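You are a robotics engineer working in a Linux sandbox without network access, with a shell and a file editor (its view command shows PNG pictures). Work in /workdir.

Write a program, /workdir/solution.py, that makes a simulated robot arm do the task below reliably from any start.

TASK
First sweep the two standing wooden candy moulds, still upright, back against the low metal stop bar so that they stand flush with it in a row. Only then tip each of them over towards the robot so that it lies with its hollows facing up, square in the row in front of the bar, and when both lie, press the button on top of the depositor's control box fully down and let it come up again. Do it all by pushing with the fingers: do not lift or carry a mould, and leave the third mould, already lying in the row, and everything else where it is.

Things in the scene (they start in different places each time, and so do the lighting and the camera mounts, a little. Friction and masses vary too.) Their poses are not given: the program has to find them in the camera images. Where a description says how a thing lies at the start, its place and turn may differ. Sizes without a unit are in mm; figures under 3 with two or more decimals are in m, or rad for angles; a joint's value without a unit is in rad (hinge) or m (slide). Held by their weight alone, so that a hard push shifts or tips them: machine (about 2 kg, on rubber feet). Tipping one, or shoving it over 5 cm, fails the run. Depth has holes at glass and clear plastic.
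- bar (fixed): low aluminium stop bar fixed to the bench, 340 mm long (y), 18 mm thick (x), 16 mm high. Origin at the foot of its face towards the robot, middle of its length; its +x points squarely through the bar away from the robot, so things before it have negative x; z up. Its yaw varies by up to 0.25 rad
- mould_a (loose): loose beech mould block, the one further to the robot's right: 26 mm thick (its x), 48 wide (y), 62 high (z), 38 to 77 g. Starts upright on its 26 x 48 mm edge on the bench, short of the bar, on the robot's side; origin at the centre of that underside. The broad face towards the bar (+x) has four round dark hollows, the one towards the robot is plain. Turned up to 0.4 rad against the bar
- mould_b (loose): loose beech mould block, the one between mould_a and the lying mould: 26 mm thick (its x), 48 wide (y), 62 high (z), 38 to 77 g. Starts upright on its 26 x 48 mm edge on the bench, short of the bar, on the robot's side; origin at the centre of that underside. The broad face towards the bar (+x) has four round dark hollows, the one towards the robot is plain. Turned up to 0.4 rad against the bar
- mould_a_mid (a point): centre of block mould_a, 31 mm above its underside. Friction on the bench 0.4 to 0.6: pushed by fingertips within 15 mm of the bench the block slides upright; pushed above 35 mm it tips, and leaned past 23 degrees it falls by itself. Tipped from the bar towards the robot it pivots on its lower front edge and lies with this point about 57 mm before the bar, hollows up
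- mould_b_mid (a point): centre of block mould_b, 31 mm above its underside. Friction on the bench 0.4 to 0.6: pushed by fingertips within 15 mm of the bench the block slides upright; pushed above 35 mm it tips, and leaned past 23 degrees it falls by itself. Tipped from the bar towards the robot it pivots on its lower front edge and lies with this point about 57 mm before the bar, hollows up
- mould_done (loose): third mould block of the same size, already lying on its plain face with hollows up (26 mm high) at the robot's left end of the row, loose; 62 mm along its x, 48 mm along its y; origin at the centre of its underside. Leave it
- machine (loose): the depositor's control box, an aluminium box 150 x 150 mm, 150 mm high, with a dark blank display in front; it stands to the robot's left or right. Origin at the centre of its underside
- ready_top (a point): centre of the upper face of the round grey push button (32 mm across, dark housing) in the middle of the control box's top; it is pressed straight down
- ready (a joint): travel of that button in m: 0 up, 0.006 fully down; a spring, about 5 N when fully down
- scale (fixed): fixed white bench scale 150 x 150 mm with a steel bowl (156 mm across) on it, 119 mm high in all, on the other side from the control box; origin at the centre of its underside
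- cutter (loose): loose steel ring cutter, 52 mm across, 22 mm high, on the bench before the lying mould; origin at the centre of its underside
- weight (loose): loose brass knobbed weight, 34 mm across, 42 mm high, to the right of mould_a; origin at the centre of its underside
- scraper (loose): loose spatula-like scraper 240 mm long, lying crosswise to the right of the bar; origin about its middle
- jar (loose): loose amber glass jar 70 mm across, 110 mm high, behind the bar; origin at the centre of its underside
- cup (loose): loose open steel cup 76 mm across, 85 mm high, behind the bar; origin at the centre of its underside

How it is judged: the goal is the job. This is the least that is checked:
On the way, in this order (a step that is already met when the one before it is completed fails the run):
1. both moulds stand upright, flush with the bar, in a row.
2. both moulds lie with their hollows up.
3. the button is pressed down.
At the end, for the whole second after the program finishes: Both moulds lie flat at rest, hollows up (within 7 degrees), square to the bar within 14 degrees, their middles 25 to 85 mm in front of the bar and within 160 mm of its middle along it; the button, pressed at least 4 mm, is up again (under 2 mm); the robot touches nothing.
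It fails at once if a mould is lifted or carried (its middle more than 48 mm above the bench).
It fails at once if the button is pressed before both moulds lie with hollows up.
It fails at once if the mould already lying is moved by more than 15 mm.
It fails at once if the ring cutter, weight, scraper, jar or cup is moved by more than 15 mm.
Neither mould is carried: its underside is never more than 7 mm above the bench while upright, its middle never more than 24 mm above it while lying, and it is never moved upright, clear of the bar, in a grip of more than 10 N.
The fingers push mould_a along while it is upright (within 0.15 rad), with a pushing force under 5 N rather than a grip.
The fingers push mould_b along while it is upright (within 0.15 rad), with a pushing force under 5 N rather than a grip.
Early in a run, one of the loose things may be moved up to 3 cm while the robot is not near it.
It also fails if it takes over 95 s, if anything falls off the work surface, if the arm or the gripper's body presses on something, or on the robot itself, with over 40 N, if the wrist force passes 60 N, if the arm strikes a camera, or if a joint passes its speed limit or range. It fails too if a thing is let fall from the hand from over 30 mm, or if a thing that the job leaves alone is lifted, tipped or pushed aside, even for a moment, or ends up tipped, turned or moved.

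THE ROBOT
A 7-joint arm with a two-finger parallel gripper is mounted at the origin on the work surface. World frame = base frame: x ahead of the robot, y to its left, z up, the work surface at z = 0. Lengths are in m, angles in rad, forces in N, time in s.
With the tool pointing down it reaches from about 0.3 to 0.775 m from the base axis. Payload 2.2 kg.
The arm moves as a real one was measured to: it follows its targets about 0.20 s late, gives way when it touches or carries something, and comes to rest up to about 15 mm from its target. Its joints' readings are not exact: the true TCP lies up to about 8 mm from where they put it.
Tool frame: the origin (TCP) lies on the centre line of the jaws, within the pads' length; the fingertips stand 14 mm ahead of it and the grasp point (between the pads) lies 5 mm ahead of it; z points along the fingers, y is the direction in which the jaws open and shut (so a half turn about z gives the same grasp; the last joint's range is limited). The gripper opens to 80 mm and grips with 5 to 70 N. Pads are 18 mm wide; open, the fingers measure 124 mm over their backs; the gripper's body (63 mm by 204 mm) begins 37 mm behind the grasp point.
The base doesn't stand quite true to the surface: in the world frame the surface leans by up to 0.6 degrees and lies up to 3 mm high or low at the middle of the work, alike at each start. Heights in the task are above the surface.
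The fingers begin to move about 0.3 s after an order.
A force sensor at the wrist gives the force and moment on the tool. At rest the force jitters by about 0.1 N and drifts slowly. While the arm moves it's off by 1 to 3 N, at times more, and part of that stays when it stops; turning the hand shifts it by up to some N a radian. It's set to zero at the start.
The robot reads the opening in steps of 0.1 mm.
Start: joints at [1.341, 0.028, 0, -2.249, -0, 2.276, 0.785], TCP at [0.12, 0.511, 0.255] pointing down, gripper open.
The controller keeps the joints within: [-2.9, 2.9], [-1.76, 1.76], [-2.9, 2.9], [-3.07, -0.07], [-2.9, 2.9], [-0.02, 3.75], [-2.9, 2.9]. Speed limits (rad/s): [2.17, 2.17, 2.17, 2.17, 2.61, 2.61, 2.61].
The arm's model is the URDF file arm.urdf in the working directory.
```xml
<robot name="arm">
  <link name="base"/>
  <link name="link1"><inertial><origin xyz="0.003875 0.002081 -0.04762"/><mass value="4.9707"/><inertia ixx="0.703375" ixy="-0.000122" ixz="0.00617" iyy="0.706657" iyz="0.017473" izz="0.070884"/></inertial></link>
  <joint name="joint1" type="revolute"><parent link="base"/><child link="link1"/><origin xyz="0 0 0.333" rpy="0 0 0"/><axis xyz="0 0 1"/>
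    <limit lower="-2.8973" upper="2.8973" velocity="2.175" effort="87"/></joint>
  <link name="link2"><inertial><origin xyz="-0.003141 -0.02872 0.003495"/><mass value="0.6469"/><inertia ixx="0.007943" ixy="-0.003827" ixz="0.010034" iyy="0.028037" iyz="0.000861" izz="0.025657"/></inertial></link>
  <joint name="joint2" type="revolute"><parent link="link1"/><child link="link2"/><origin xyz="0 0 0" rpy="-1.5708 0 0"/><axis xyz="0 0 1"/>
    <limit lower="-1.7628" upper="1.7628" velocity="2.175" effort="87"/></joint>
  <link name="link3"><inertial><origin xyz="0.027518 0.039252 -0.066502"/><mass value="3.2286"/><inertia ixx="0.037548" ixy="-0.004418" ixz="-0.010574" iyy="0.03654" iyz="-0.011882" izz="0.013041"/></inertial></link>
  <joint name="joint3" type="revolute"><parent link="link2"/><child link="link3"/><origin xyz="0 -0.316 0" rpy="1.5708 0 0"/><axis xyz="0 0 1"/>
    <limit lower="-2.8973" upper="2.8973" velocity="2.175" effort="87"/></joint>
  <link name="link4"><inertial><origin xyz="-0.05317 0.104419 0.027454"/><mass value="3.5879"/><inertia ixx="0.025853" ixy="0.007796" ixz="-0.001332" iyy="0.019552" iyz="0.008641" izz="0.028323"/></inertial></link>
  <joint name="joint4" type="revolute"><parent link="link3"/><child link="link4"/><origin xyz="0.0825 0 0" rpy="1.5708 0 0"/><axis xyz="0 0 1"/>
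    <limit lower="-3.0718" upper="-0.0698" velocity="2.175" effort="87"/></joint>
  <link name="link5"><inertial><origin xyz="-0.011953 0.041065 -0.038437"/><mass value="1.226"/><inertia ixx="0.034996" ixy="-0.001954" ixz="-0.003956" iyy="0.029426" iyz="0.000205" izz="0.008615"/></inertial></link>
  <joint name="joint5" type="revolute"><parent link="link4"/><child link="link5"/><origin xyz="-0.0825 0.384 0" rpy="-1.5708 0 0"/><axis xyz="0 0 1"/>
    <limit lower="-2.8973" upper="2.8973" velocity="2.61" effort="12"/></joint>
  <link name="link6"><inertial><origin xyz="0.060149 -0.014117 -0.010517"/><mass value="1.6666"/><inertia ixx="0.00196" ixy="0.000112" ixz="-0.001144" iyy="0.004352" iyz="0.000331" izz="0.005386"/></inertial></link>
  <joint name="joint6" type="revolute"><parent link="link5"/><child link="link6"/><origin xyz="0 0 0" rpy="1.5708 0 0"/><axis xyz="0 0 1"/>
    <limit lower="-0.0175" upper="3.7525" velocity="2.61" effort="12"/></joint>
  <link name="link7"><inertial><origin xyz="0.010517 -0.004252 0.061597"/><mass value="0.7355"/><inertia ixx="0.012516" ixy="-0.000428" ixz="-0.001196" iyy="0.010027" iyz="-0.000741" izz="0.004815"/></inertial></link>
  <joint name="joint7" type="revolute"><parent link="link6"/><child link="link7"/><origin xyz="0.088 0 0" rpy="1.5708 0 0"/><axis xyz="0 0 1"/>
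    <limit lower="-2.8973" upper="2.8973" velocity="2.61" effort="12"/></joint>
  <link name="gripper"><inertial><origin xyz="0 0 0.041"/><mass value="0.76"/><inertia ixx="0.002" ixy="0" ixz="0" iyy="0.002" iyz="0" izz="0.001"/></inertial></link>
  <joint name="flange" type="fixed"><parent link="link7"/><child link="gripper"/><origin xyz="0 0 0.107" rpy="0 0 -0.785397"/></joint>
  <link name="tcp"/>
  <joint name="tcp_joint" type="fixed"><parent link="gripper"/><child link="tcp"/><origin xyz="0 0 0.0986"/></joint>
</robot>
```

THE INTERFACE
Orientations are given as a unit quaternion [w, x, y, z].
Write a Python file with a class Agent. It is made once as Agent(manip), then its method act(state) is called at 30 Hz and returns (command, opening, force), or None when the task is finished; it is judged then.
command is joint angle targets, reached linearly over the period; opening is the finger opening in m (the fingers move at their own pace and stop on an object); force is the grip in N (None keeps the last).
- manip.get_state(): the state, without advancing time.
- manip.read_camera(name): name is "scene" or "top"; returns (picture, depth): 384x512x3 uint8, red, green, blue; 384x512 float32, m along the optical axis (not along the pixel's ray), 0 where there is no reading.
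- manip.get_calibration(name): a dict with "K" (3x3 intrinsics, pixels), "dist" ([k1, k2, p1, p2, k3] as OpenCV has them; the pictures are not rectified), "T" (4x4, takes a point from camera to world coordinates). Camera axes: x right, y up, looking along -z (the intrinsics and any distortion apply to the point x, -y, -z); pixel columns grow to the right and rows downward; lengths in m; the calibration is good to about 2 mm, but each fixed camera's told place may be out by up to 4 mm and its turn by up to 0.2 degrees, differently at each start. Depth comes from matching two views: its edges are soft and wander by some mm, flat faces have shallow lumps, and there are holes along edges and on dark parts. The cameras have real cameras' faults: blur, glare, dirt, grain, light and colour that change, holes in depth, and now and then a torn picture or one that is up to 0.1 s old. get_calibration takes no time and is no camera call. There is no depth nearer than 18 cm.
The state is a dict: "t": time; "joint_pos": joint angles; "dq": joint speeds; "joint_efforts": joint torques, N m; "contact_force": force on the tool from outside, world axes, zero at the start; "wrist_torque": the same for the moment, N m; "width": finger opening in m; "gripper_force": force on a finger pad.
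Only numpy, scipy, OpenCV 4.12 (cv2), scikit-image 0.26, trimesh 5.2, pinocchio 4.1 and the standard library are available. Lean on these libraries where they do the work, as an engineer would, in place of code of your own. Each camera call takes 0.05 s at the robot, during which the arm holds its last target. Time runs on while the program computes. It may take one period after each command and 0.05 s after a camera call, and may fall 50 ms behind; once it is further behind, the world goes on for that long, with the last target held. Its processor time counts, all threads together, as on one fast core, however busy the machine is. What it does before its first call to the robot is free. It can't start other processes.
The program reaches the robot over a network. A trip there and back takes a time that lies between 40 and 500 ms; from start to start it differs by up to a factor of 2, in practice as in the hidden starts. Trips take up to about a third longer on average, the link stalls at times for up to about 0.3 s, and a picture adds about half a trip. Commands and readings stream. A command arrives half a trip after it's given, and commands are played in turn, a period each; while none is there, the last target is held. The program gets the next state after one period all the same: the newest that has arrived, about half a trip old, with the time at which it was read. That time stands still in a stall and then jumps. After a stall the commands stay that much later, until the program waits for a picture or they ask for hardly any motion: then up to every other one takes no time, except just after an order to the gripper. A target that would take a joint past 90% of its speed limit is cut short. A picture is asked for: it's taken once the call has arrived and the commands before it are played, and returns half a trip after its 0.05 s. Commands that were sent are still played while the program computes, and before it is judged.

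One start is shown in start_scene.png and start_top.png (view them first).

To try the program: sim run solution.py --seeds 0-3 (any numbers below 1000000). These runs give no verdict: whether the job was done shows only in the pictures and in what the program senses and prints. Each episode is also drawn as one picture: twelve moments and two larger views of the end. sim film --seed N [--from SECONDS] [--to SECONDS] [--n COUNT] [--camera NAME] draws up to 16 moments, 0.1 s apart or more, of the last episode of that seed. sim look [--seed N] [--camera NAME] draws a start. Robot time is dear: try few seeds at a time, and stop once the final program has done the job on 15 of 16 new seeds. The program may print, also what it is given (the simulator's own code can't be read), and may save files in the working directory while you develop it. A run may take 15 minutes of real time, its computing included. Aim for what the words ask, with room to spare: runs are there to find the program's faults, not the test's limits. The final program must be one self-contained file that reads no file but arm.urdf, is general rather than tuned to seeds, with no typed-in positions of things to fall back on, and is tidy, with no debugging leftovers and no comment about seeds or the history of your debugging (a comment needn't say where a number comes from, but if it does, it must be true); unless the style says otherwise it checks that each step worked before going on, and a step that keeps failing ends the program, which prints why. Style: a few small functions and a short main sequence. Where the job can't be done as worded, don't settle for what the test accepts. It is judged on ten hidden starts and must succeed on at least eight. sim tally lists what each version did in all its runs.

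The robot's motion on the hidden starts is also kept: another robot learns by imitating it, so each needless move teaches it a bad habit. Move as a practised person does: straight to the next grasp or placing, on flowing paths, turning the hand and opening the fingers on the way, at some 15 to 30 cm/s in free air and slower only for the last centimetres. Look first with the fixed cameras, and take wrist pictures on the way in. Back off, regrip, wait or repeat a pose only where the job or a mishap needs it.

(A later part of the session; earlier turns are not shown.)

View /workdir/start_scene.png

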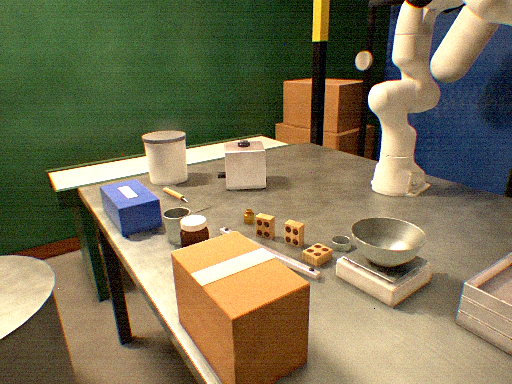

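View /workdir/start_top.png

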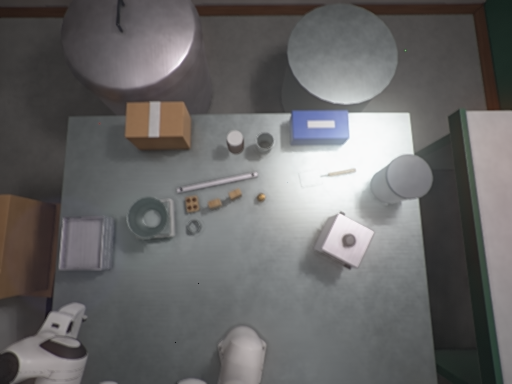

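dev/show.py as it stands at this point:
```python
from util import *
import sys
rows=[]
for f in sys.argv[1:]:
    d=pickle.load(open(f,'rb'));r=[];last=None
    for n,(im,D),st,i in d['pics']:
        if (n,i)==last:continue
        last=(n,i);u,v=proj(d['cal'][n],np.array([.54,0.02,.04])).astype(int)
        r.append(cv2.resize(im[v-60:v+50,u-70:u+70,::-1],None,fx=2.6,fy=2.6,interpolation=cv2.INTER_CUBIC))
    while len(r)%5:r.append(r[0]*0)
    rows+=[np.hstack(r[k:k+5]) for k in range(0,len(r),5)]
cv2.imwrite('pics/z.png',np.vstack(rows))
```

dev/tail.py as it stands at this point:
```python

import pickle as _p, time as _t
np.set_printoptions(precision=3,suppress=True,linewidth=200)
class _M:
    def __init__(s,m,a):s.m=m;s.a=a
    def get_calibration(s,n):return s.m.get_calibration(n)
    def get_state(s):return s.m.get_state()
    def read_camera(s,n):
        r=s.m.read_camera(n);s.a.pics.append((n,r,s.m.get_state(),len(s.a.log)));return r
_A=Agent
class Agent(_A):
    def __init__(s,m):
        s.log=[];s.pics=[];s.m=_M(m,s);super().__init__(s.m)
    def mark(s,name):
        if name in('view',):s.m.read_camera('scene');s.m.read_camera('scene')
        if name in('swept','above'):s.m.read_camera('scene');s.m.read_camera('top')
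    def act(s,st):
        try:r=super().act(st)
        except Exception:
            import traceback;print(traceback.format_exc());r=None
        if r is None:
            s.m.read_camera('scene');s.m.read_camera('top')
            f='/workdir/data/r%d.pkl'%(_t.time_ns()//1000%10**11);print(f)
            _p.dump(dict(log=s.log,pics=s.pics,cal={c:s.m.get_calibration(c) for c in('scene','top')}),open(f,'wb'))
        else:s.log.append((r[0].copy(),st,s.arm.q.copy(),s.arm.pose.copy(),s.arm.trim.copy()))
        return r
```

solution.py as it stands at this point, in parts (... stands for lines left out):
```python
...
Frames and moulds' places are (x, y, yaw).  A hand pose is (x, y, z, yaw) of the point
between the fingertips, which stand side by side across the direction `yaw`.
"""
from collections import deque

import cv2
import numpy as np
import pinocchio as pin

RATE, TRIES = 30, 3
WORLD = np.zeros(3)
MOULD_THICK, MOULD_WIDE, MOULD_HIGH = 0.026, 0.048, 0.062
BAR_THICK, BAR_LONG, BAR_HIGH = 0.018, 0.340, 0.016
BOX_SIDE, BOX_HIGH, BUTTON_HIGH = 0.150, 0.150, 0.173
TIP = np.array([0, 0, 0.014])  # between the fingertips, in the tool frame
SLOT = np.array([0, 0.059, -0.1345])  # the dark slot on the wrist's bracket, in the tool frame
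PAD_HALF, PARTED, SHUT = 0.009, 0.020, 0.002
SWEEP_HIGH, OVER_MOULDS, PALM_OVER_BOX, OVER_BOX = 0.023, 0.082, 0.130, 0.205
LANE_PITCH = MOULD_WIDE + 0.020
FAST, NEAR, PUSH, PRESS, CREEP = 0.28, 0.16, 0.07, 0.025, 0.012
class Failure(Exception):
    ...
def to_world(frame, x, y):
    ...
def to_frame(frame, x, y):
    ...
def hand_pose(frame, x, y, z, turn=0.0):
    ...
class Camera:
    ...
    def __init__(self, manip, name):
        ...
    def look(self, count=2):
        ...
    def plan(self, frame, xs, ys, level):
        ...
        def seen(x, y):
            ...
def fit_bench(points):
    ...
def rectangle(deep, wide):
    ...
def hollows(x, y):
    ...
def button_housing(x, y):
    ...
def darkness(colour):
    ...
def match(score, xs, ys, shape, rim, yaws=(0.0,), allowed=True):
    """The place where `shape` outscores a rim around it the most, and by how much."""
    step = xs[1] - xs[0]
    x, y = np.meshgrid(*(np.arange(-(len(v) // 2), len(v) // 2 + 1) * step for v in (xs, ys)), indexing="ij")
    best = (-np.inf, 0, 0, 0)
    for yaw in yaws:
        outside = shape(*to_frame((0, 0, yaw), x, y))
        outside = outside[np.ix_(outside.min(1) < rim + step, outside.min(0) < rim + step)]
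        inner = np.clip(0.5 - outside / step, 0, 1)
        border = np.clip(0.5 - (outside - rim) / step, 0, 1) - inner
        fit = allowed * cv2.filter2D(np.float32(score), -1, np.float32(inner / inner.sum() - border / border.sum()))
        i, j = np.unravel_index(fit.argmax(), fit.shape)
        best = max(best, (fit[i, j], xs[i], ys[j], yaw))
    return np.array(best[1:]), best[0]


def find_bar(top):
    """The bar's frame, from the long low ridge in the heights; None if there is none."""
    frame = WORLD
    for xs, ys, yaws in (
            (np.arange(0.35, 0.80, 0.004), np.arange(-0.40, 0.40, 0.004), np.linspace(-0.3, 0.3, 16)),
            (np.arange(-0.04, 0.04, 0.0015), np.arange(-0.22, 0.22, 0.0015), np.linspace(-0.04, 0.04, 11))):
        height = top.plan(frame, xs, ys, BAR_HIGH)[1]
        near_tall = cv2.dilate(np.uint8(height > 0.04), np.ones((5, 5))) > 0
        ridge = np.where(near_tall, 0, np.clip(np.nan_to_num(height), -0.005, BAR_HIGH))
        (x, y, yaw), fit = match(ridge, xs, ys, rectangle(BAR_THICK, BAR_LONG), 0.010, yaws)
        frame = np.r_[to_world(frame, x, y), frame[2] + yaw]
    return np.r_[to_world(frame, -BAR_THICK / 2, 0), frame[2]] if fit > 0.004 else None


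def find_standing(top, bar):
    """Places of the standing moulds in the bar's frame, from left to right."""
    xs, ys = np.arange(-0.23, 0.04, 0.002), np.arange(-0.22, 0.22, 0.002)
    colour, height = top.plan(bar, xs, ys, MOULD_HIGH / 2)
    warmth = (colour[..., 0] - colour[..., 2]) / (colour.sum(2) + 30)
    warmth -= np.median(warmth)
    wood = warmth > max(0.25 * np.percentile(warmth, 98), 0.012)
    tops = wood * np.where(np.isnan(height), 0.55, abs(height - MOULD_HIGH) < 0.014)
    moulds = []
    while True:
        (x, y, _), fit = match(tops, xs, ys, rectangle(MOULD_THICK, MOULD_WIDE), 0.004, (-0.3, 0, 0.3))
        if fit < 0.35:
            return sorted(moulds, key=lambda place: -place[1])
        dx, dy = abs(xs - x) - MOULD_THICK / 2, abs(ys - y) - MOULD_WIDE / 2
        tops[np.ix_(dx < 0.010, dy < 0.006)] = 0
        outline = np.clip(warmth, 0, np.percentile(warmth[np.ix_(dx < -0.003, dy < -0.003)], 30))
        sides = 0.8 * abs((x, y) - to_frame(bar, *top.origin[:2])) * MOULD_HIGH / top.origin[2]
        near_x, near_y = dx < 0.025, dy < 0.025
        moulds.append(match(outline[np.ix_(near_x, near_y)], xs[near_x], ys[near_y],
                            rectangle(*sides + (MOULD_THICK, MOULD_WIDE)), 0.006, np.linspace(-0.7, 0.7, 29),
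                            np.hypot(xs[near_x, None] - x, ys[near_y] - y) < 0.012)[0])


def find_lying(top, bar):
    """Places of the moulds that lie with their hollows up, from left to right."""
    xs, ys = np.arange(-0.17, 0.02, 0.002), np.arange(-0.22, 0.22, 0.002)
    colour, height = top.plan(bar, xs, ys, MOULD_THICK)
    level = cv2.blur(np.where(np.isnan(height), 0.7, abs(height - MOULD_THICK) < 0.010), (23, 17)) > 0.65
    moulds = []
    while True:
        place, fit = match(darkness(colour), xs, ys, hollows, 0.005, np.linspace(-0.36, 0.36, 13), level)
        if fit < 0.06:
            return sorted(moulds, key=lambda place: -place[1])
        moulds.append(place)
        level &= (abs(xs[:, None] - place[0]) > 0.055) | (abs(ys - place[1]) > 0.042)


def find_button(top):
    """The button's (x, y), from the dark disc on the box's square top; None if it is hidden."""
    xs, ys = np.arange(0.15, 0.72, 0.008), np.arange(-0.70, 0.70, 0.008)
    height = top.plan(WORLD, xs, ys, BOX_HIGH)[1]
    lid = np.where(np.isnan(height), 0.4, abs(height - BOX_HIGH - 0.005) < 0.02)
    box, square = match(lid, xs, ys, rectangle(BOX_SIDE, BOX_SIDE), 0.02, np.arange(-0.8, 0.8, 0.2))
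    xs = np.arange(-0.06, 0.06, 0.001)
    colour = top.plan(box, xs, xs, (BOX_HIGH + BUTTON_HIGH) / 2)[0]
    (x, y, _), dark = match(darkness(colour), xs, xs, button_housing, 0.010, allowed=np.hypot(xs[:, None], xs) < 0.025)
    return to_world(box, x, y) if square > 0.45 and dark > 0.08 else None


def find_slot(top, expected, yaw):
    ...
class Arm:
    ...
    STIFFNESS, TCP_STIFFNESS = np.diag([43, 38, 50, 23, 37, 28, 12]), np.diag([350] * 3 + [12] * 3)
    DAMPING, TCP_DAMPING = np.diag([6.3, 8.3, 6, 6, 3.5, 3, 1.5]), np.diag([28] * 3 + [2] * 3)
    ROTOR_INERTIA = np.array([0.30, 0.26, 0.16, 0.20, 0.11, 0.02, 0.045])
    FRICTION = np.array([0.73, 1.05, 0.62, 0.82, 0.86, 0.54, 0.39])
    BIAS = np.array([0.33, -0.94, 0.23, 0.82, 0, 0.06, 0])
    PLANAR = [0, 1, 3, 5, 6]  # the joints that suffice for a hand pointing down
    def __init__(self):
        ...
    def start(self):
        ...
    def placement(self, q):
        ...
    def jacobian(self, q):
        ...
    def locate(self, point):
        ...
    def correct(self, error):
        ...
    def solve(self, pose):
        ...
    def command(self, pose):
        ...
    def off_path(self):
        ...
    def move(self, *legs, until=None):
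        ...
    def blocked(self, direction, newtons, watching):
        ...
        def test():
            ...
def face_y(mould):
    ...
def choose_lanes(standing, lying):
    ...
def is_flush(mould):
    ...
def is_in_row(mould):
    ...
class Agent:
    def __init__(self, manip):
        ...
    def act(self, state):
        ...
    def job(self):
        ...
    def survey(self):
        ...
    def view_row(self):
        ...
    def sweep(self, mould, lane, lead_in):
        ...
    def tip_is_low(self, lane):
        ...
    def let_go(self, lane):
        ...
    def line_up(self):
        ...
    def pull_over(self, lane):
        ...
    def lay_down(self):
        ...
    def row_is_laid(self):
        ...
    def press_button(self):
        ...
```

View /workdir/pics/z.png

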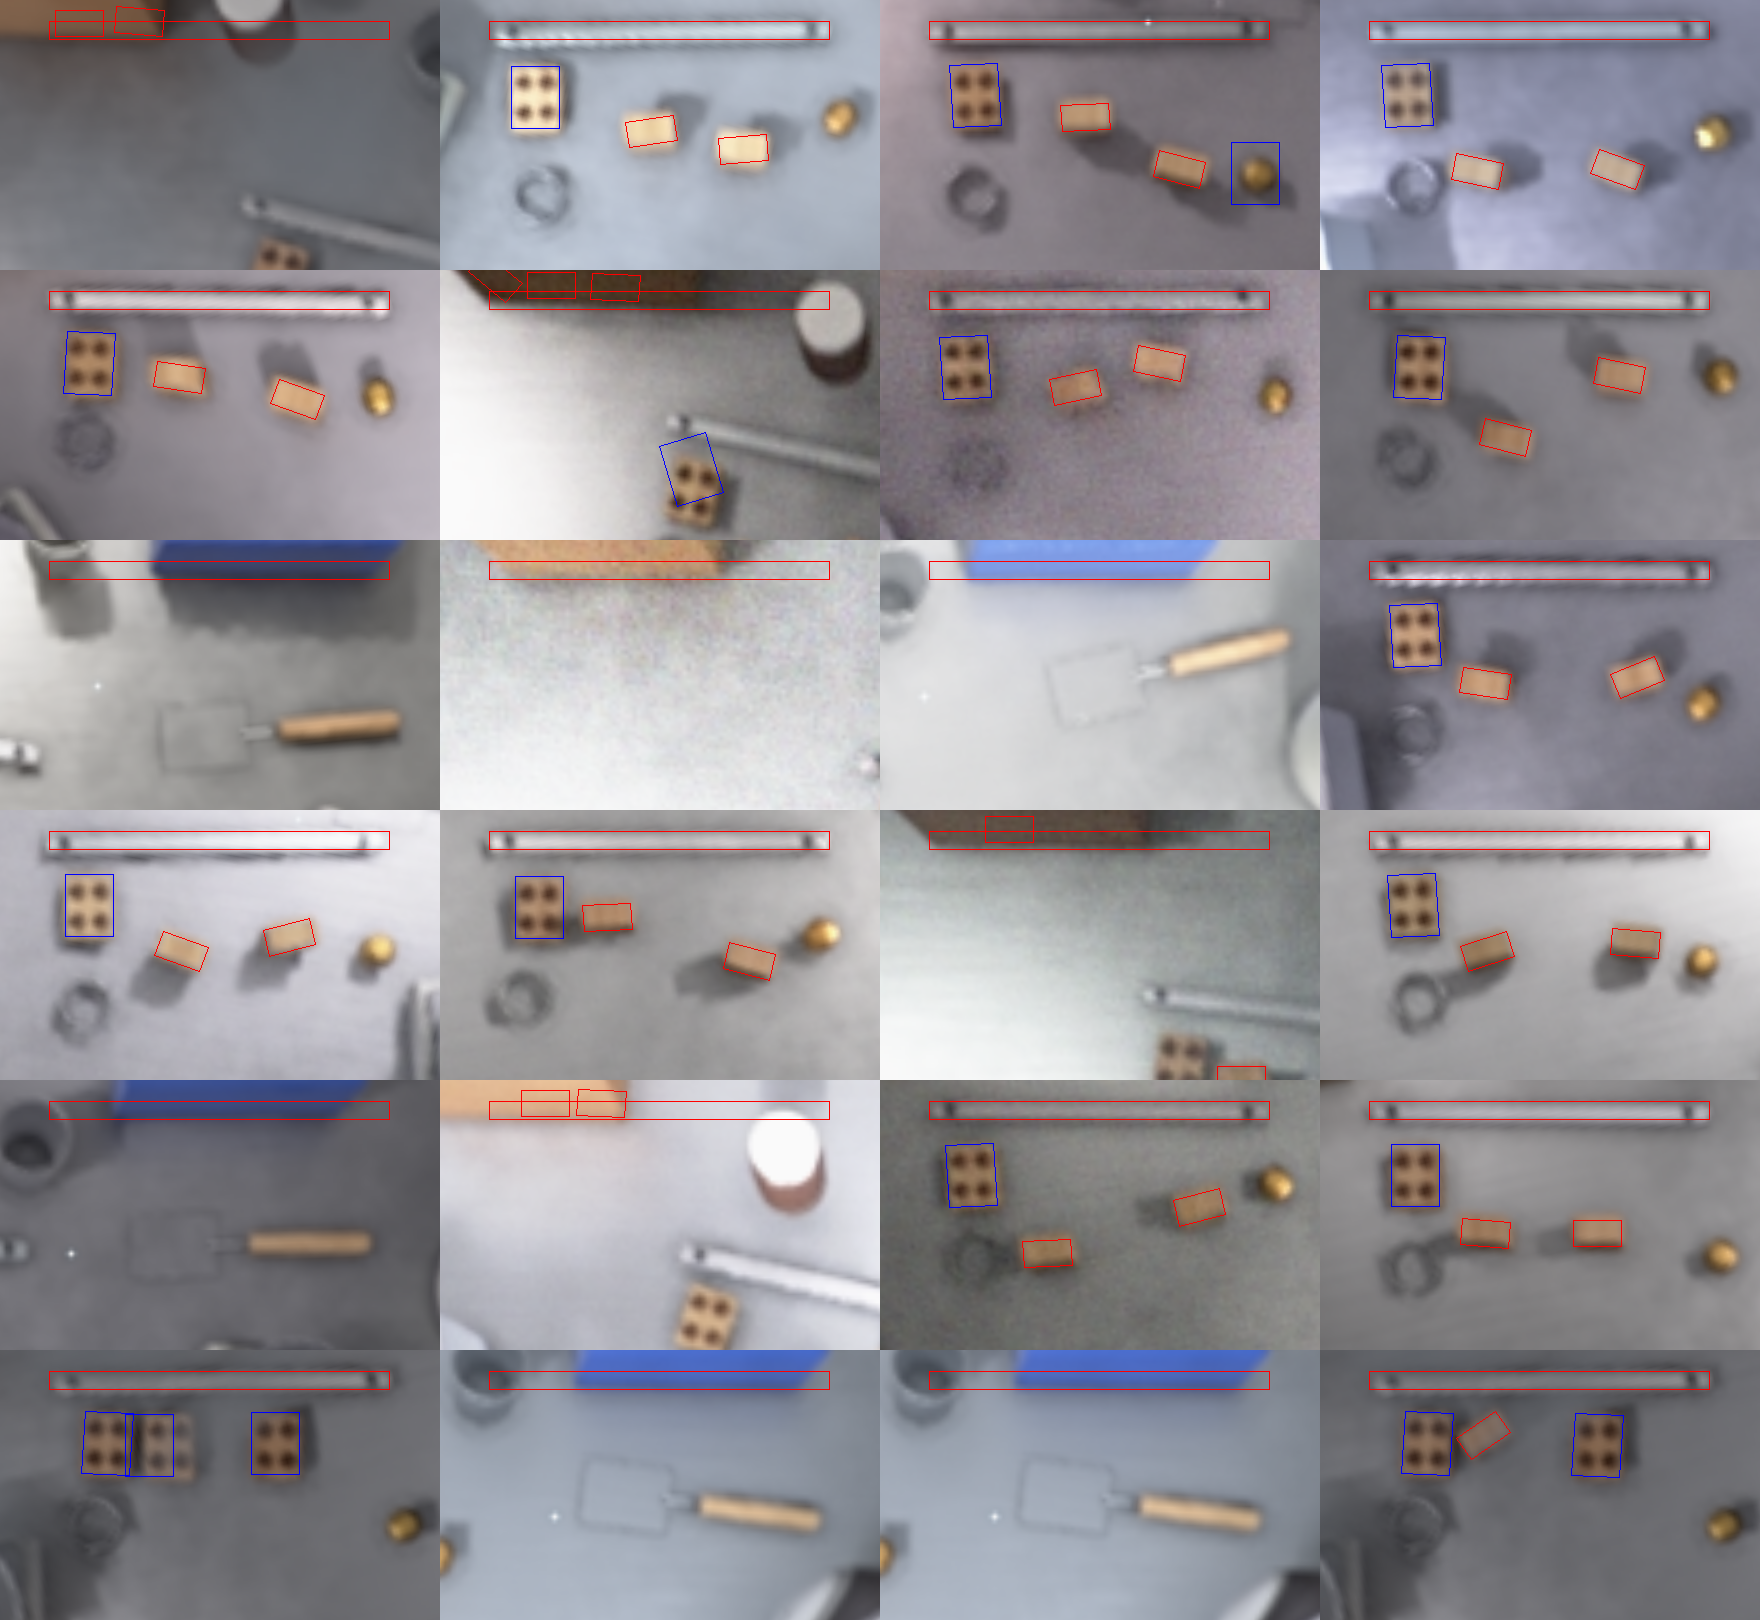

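```bash
cd /workdir; python - <<'E'
s=open('solution.py').read()
s=s.replace('''        fit = allowed * cv2.filter2D(np.float32(score), -1, np.float32(inner / inner.sum() - border / border.sum()))
''','''        kernel = np.float32(inner / inner.sum() - border / border.sum())
        fit = allowed * cv2.filter2D(np.float32(score), -1, kernel, borderType=cv2.BORDER_CONSTANT)
''')
s=s.replace('''        near_tall = cv2.dilate(np.uint8(height > 0.04), np.ones((5, 5))) > 0
''','''        near_tall = cv2.dilate(np.uint8(height > 0.04), np.ones((9, 9))) > 0
''')
s=s.replace('''    moulds = []
    while True:
        place, fit = match(darkness(colour), xs, ys, hollows, 0.005, np.linspace(-0.36, 0.36, 13), level)
        if fit < 0.06:''','''    curvature = hessian_matrix(-darkness(colour), sigma=2.5, mode="nearest", use_gaussian_derivatives=False)
    spots = np.clip(hessian_matrix_eigvals(curvature)[1] / 0.01, 0, 1)
    moulds = []
    while True:
        place, fit = match(spots, xs, ys, hollows, 0.005, np.linspace(-0.36, 0.36, 13), level)
        if fit < 0.1:''').replace("import pinocchio as pin\n","import pinocchio as pin\nfrom skimage.feature import hessian_matrix, hessian_matrix_eigvals\n")
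s=s.replace("xs = np.arange(-0.06, 0.06, 0.001)\n    colour","xs = np.arange(-0.064, 0.064, 0.001)\n    colour")
open('solution.py','w').write(s)
E
python dev/p2.py
```

View /workdir/pics/z.png

```text
0 [0.806] [-0.096  0.048 -0.4  ] [-0.072 -0.054  0.2  ] [0.673 0.601 0.   ] | [-0.052  0.112  0.   ] [ 0.482 -0.   ] [ 0.42 -0.47] [0.864 0.516] 0.13
1 [0.795] [-0.092  0.008  0.15 ] [-0.11  -0.084  0.1  ] [0.71  0.688 0.009] | [-0.058  0.124  0.   ] [ 0.439 -0.   ] [ 0.477 -0.465] [0.873 0.374] 0.13
2 [0.784] [-0.078  0.014  0.05 ] [-0.13 -0.08 -0.25] [0.727 0.678 0.021] | [-0.056  0.124  0.   ] [-0.134 -0.158  0.   ] [ 0.51   0.133 -0.   ] [0.516 0.355] [0.847 0.306] 0.14
3 [0.745] [-0.132  0.062 -0.2  ] [-0.13  -0.078 -0.35 ] [0.651 0.546 0.007] | [-0.056  0.132  0.06 ] [0.468 0.   ] [0.404 0.398] [0.827 0.224] 0.13
4 [0.874] [-0.068  0.04  -0.15 ] [-0.09  -0.078 -0.35 ] [0.702 0.657 0.007] | [-0.054  0.132 -0.06 ] [0.513 0.   ] [ 0.445 -0.391] [0.852 0.505] 0.13
5 [0.803] [-0.114  0.036 -0.3  ] [-0.09  -0.068 -0.4  ] [0.625 0.51  0.007] | [-0.054  0.12   0.   ] [ 0.548 -0.   ] [ 0.426 -0.28 ] [0.835 0.402] 0.13
6 [0.792] [-0.078  0.024  0.2  ] [-0.054 -0.06  -0.2  ] [0.726 0.7   0.007] | [-0.058  0.134  0.06 ] [0.53 0.  ] [0.408 0.318] [0.88  0.442] 0.13
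7 [0.832] [-0.128  0.034 -0.25 ] [-0.066 -0.08  -0.2  ] [0.713 0.617 0.004] | [-0.058  0.12  -0.06 ] [0.52 0.  ] [ 0.397 -0.441] [0.881 0.491] 0.13
8 [0.896] [-0.074  0.034 -0.25 ] [-0.114 -0.05   0.25 ] [0.672 0.6   0.007] | [-0.056  0.124  0.06 ] [ 0.501 -0.   ] [0.378 0.35 ] [0.816 0.478] 0.13
9 [0.799] [-0.136  0.03  -0.25 ] [-0.08  -0.052  0.35 ] [0.749 0.731 0.004] | [-0.058  0.128  0.06 ] [0.467 0.   ] [ 0.464 -0.459] [0.779 0.475] 0.12
10 [0.816] [-0.062  0.042 -0.05 ] [-0.126 -0.044 -0.35 ] [0.704 0.497 0.009] | [-0.056  0.122  0.06 ] [0.438 0.   ] [0.415 0.338] [0.853 0.3  ] 0.12
11 [0.816] [-0.104  0.054 -0.15 ] [-0.098 -0.098  0.4  ] [0.687 0.635 0.   ] | [-0.056  0.124  0.06 ] [ 0.453 -0.   ] [0.44  0.316] [0.848 0.458] 0.12
12 [0.767] [-0.102  0.038 -0.35 ] [-0.088 -0.07   0.25 ] [0.682 0.662 0.002] | [-0.056  0.13   0.   ] [0.524 0.   ] [0.441 0.356] [0.858 0.479] 0.12
13 [0.834] [-0.068  0.052  0.05 ] [-0.112 -0.09  -0.25 ] [0.73  0.654 0.   ] | [-0.058  0.122  0.   ] [ 0.522 -0.   ] [ 0.399 -0.459] [0.826 0.499] 0.12
14 [0.768] [-0.064  0.054  0.2  ] [-0.13  -0.052 -0.35 ] [0.72  0.573 0.014] | [-0.058  0.12  -0.06 ] [0.519 0.   ] [0.374 0.379] [0.794 0.499] 0.13
15 [0.847] [-0.102  0.052  0.3  ] [-0.094 -0.096 -0.1  ] [0.65  0.583 0.012] | [-0.056  0.128  0.06 ] [ 0.568 -0.   ] [0.423 0.367] [0.814 0.451] 0.12
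16 [0.793] [-0.076  0.008  0.1  ] [-0.118 -0.086  0.2  ] [0.739 0.657 0.   ] | [-0.058  0.126 -0.06 ] [ 0.451 -0.   ] [0.384 0.343] [0.846 0.511] 0.12
17 [0.755] [-0.102  0.016  0.2  ] [-0.06 -0.07  0.05] [0.695 0.677 0.   ] | [-0.052  0.128 -0.06 ] [ 0.498 -0.   ] [0.485 0.414] [0.855 0.28 ] 0.12
18 [0.801] [-0.134  0.052  0.05 ] [-0.088 -0.1    0.25 ] [0.736 0.652 0.   ] | [-0.056  0.128  0.06 ] [0.487 0.   ] [0.377 0.359] [0.849 0.215] 0.13
19 [0.799] [-0.114  0.054 -0.1  ] [-0.114 -0.058  0.   ] [0.741 0.652 0.012] | [-0.056  0.124  0.06 ] [0.557 0.   ] [0.427 0.354] [0.833 0.501] 0.13
[] [0.] [array([-0.054,  0.114, -0.06 ]), array([-0.058,  0.072,  0.06 ]), array([-0.056, -0.056,  0.06 ])] [ 0.518  0.472  0.313 -0.   ]
[array([-0.072, -0.104, -0.7  ])] [0.478 0.013] [array([-0.056,  0.124,  0.   ]), array([-0.056,  0.04 ,  0.   ])] [ 0.458  0.373 -0.   ]
[array([-0.04 , -0.094,  0.7  ])] [0.53 0.34] [array([-0.056,  0.124,  0.   ])] [ 0.459 -0.   ]
[array([-0.046,  0.056,  0.6  ])] [0.586 0.021] [array([-0.054,  0.114, -0.06 ]), array([-0.056, -0.058, -0.06 ])] [ 0.523  0.478 -0.   ]
```

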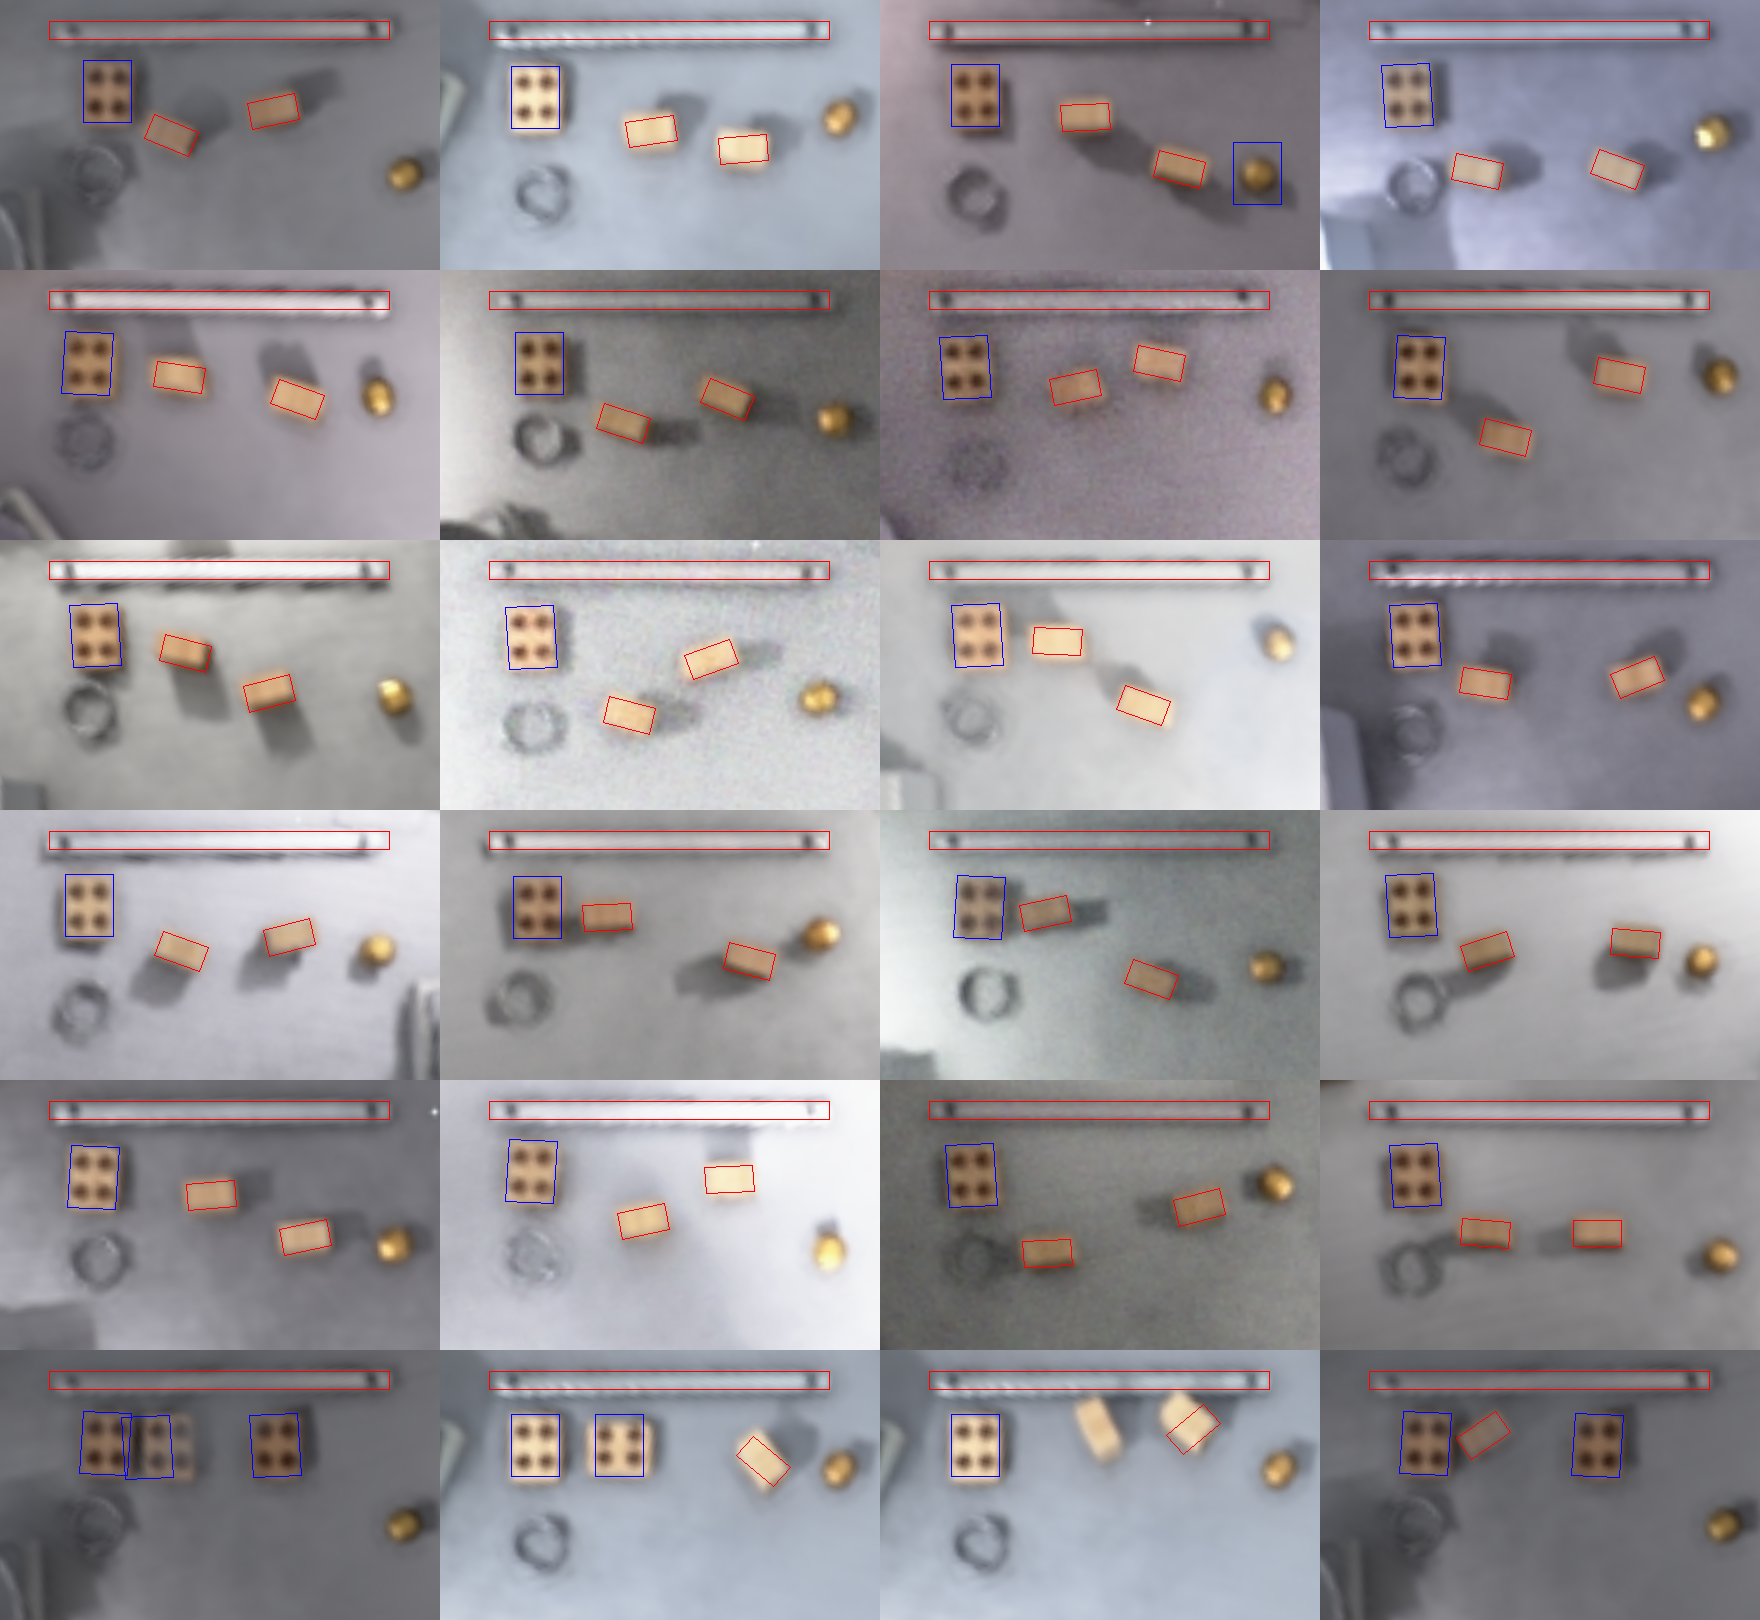

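```bash
cd /workdir; sed -i 's/if fit < 0.1:/if fit < 0.2:/; s/place\[1\]) > 0.042/place[1]) > 0.046/' solution.py; cat > dev/tail.py <<'E'

import pickle as _p, time as _t
np.set_printoptions(precision=4,suppress=True,linewidth=200)
class _M:
    def __init__(s,m,a):s.m=m;s.a=a
    def get_calibration(s,n):return s.m.get_calibration(n)
    def get_state(s):return s.m.get_state()
    def read_camera(s,n):
        r=s.m.read_camera(n);s.a.pics.append((n,r,s.m.get_state(),len(s.a.log)));return r
_A=Agent
TOUCH=False;PICS=False
class Agent(_A):
    def __init__(s,m):
        s.log=[];s.pics=[];s.m=_M(m,s);super().__init__(s.m)
    def view_row(s):
        old=getattr(s,'standing');yield from super().view_row()
        print('view t=%.1f'%s.arm.state['t'],'offset',s.arm.offset*1e3,'standing',*s.standing,'moved',[round(1e3*np.linalg.norm((a-b)[:2])) for a,b in zip(old,s.standing)],'lying',*s.lying)
    def sweep(s,m,lane,*a):
        i=len(s.log);r=yield from super().sweep(m,lane,*a)
        print('sweep lane %.3f'%lane,r,'stop err %.1f'%(1e3*(s.stop_x+.035)),'t=%.1f'%s.arm.state['t'])
        if PICS:s.m.read_camera('scene')
        return r
    def row_is_laid(s):
        try:return super().row_is_laid()
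        finally:print('row',s.standing,*s.lying)
    def job(s):
        yield from super().job()
        z=[s.arm.placement(l[1]['joint_pos']).act(TIP)[2]+s.arm.offset[2] for l in s.log[-120:]]
        print('DONE t=%.1f'%s.arm.state['t'],'lowest %.1f'%(min(z)*1e3))
        if TOUCH:
            a=s.arm;P=lambda z:hand_pose(s.bar,-.16,-.02,z)
            yield from a.move((P(.2),FAST),(P(.04),FAST),(P(.008),.05),(P(-.02),.01),until=a.blocked(np.array([0,0,-1]),2.5,lambda:a.locate(TIP)[2]<.012))
            print('bench at %.1f, uncorrected %.1f'%(a.locate(TIP)[2]*1e3,(a.locate(TIP)[2]-a.offset[2])*1e3))
    def act(s,st):
        try:r=super().act(st)
        except Exception:
            import traceback;print(traceback.format_exc());r=None
        if r is None:
            s.m.read_camera('scene');s.m.read_camera('top')
            f='/workdir/data/r%d.pkl'%(_t.time_ns()//1000%10**11);print(f)
            _p.dump(dict(log=s.log,pics=s.pics,offset=s.arm.offset,bar=s.bar,cal={c:s.m.get_calibration(c) for c in('scene','top')}),open(f,'wb'))
        else:s.log.append((r[0].copy(),st,s.arm.q.copy(),s.arm.pose.copy(),s.arm.trim.copy()))
        return r
E
(cat solution.py dev/tail.py; echo "TOUCH=PICS=True") > dev/run.py; sim run dev/run.py --seeds 0-2;  python dev/show.py data/r*.pkl
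```

View /workdir/pics/z.png

```text
seed 0: ran (26.95 s, 0.29 s of it while the program computed)
  peaks (forces smoothed over 0.04 s; joint_speed as a share of its limit): {'wrist_N': 17.99, 'joint_speed': 0.4}
  printed:
    view t=3.3 offset [ 5.3697  4.8131 -2.1527] standing [-0.096  0.05  -0.45 ] [-0.074 -0.054  0.2  ] moved [2, 2] lying [-0.054  0.112 -0.06 ]
    sweep lane 0.044 True stop err 5.1 t=7.5
    sweep lane -0.057 True stop err 5.2 t=11.5
    row [] [-0.054  0.114 -0.06 ] [-0.058  0.042 -0.06 ] [-0.056 -0.052  0.   ]
    DONE t=20.8 lowest 166.6
    bench at -0.4, uncorrected 1.8
    /workdir/data/r14886850774.pkl
seed 1: ran (27.86 s, 0.29 s of it while the program computed)
  peaks (forces smoothed over 0.04 s; joint_speed as a share of its limit): {'wrist_N': 18.12, 'joint_speed': 0.49}
  printed:
    view t=3.4 offset [-5.5464 11.0561 -3.8994] standing [-0.092  0.01   0.05 ] [-0.11  -0.082 -0.1  ] moved [0, 2] lying [-0.056  0.124  0.   ]
    sweep lane 0.009 True stop err 3.1 t=7.2
    sweep lane -0.081 True stop err 1.8 t=11.5
    row [] [-0.056  0.124  0.   ] [-0.058  0.014 -0.06 ] [-0.056 -0.08   0.   ]
    DONE t=21.4 lowest 164.5
    bench at -2.5, uncorrected 1.4
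    /workdir/data/r14887288177.pkl
seed 2: ran (18.97 s, 0.21 s of it while the program computed)
  peaks (forces smoothed over 0.04 s; joint_speed as a share of its limit): {'wrist_N': 44.61, 'joint_speed': 0.25}
  printed:
    view t=3.1 offset [-12.2916   9.6911  -2.4769] standing [-0.114  0.034 -0.3  ] [-0.088 -0.068 -0.35 ] moved [0, 0] lying [-0.054  0.12   0.06 ]
    sweep lane 0.038 False stop err -44.4 t=8.4
    sweep lane -0.064 True stop err 0.7 t=12.8
    Stopped: could not see both the wrist and the moulds that should be standing
    /workdir/data/r14884368754.pkl
seed 0 drawn, picture: /workdir/pics/film_30_0.png
seed 1 drawn, picture: /workdir/pics/film_30_1.png
seed 2 drawn, picture: /workdir/pics/film_30_2.png
3 run
```

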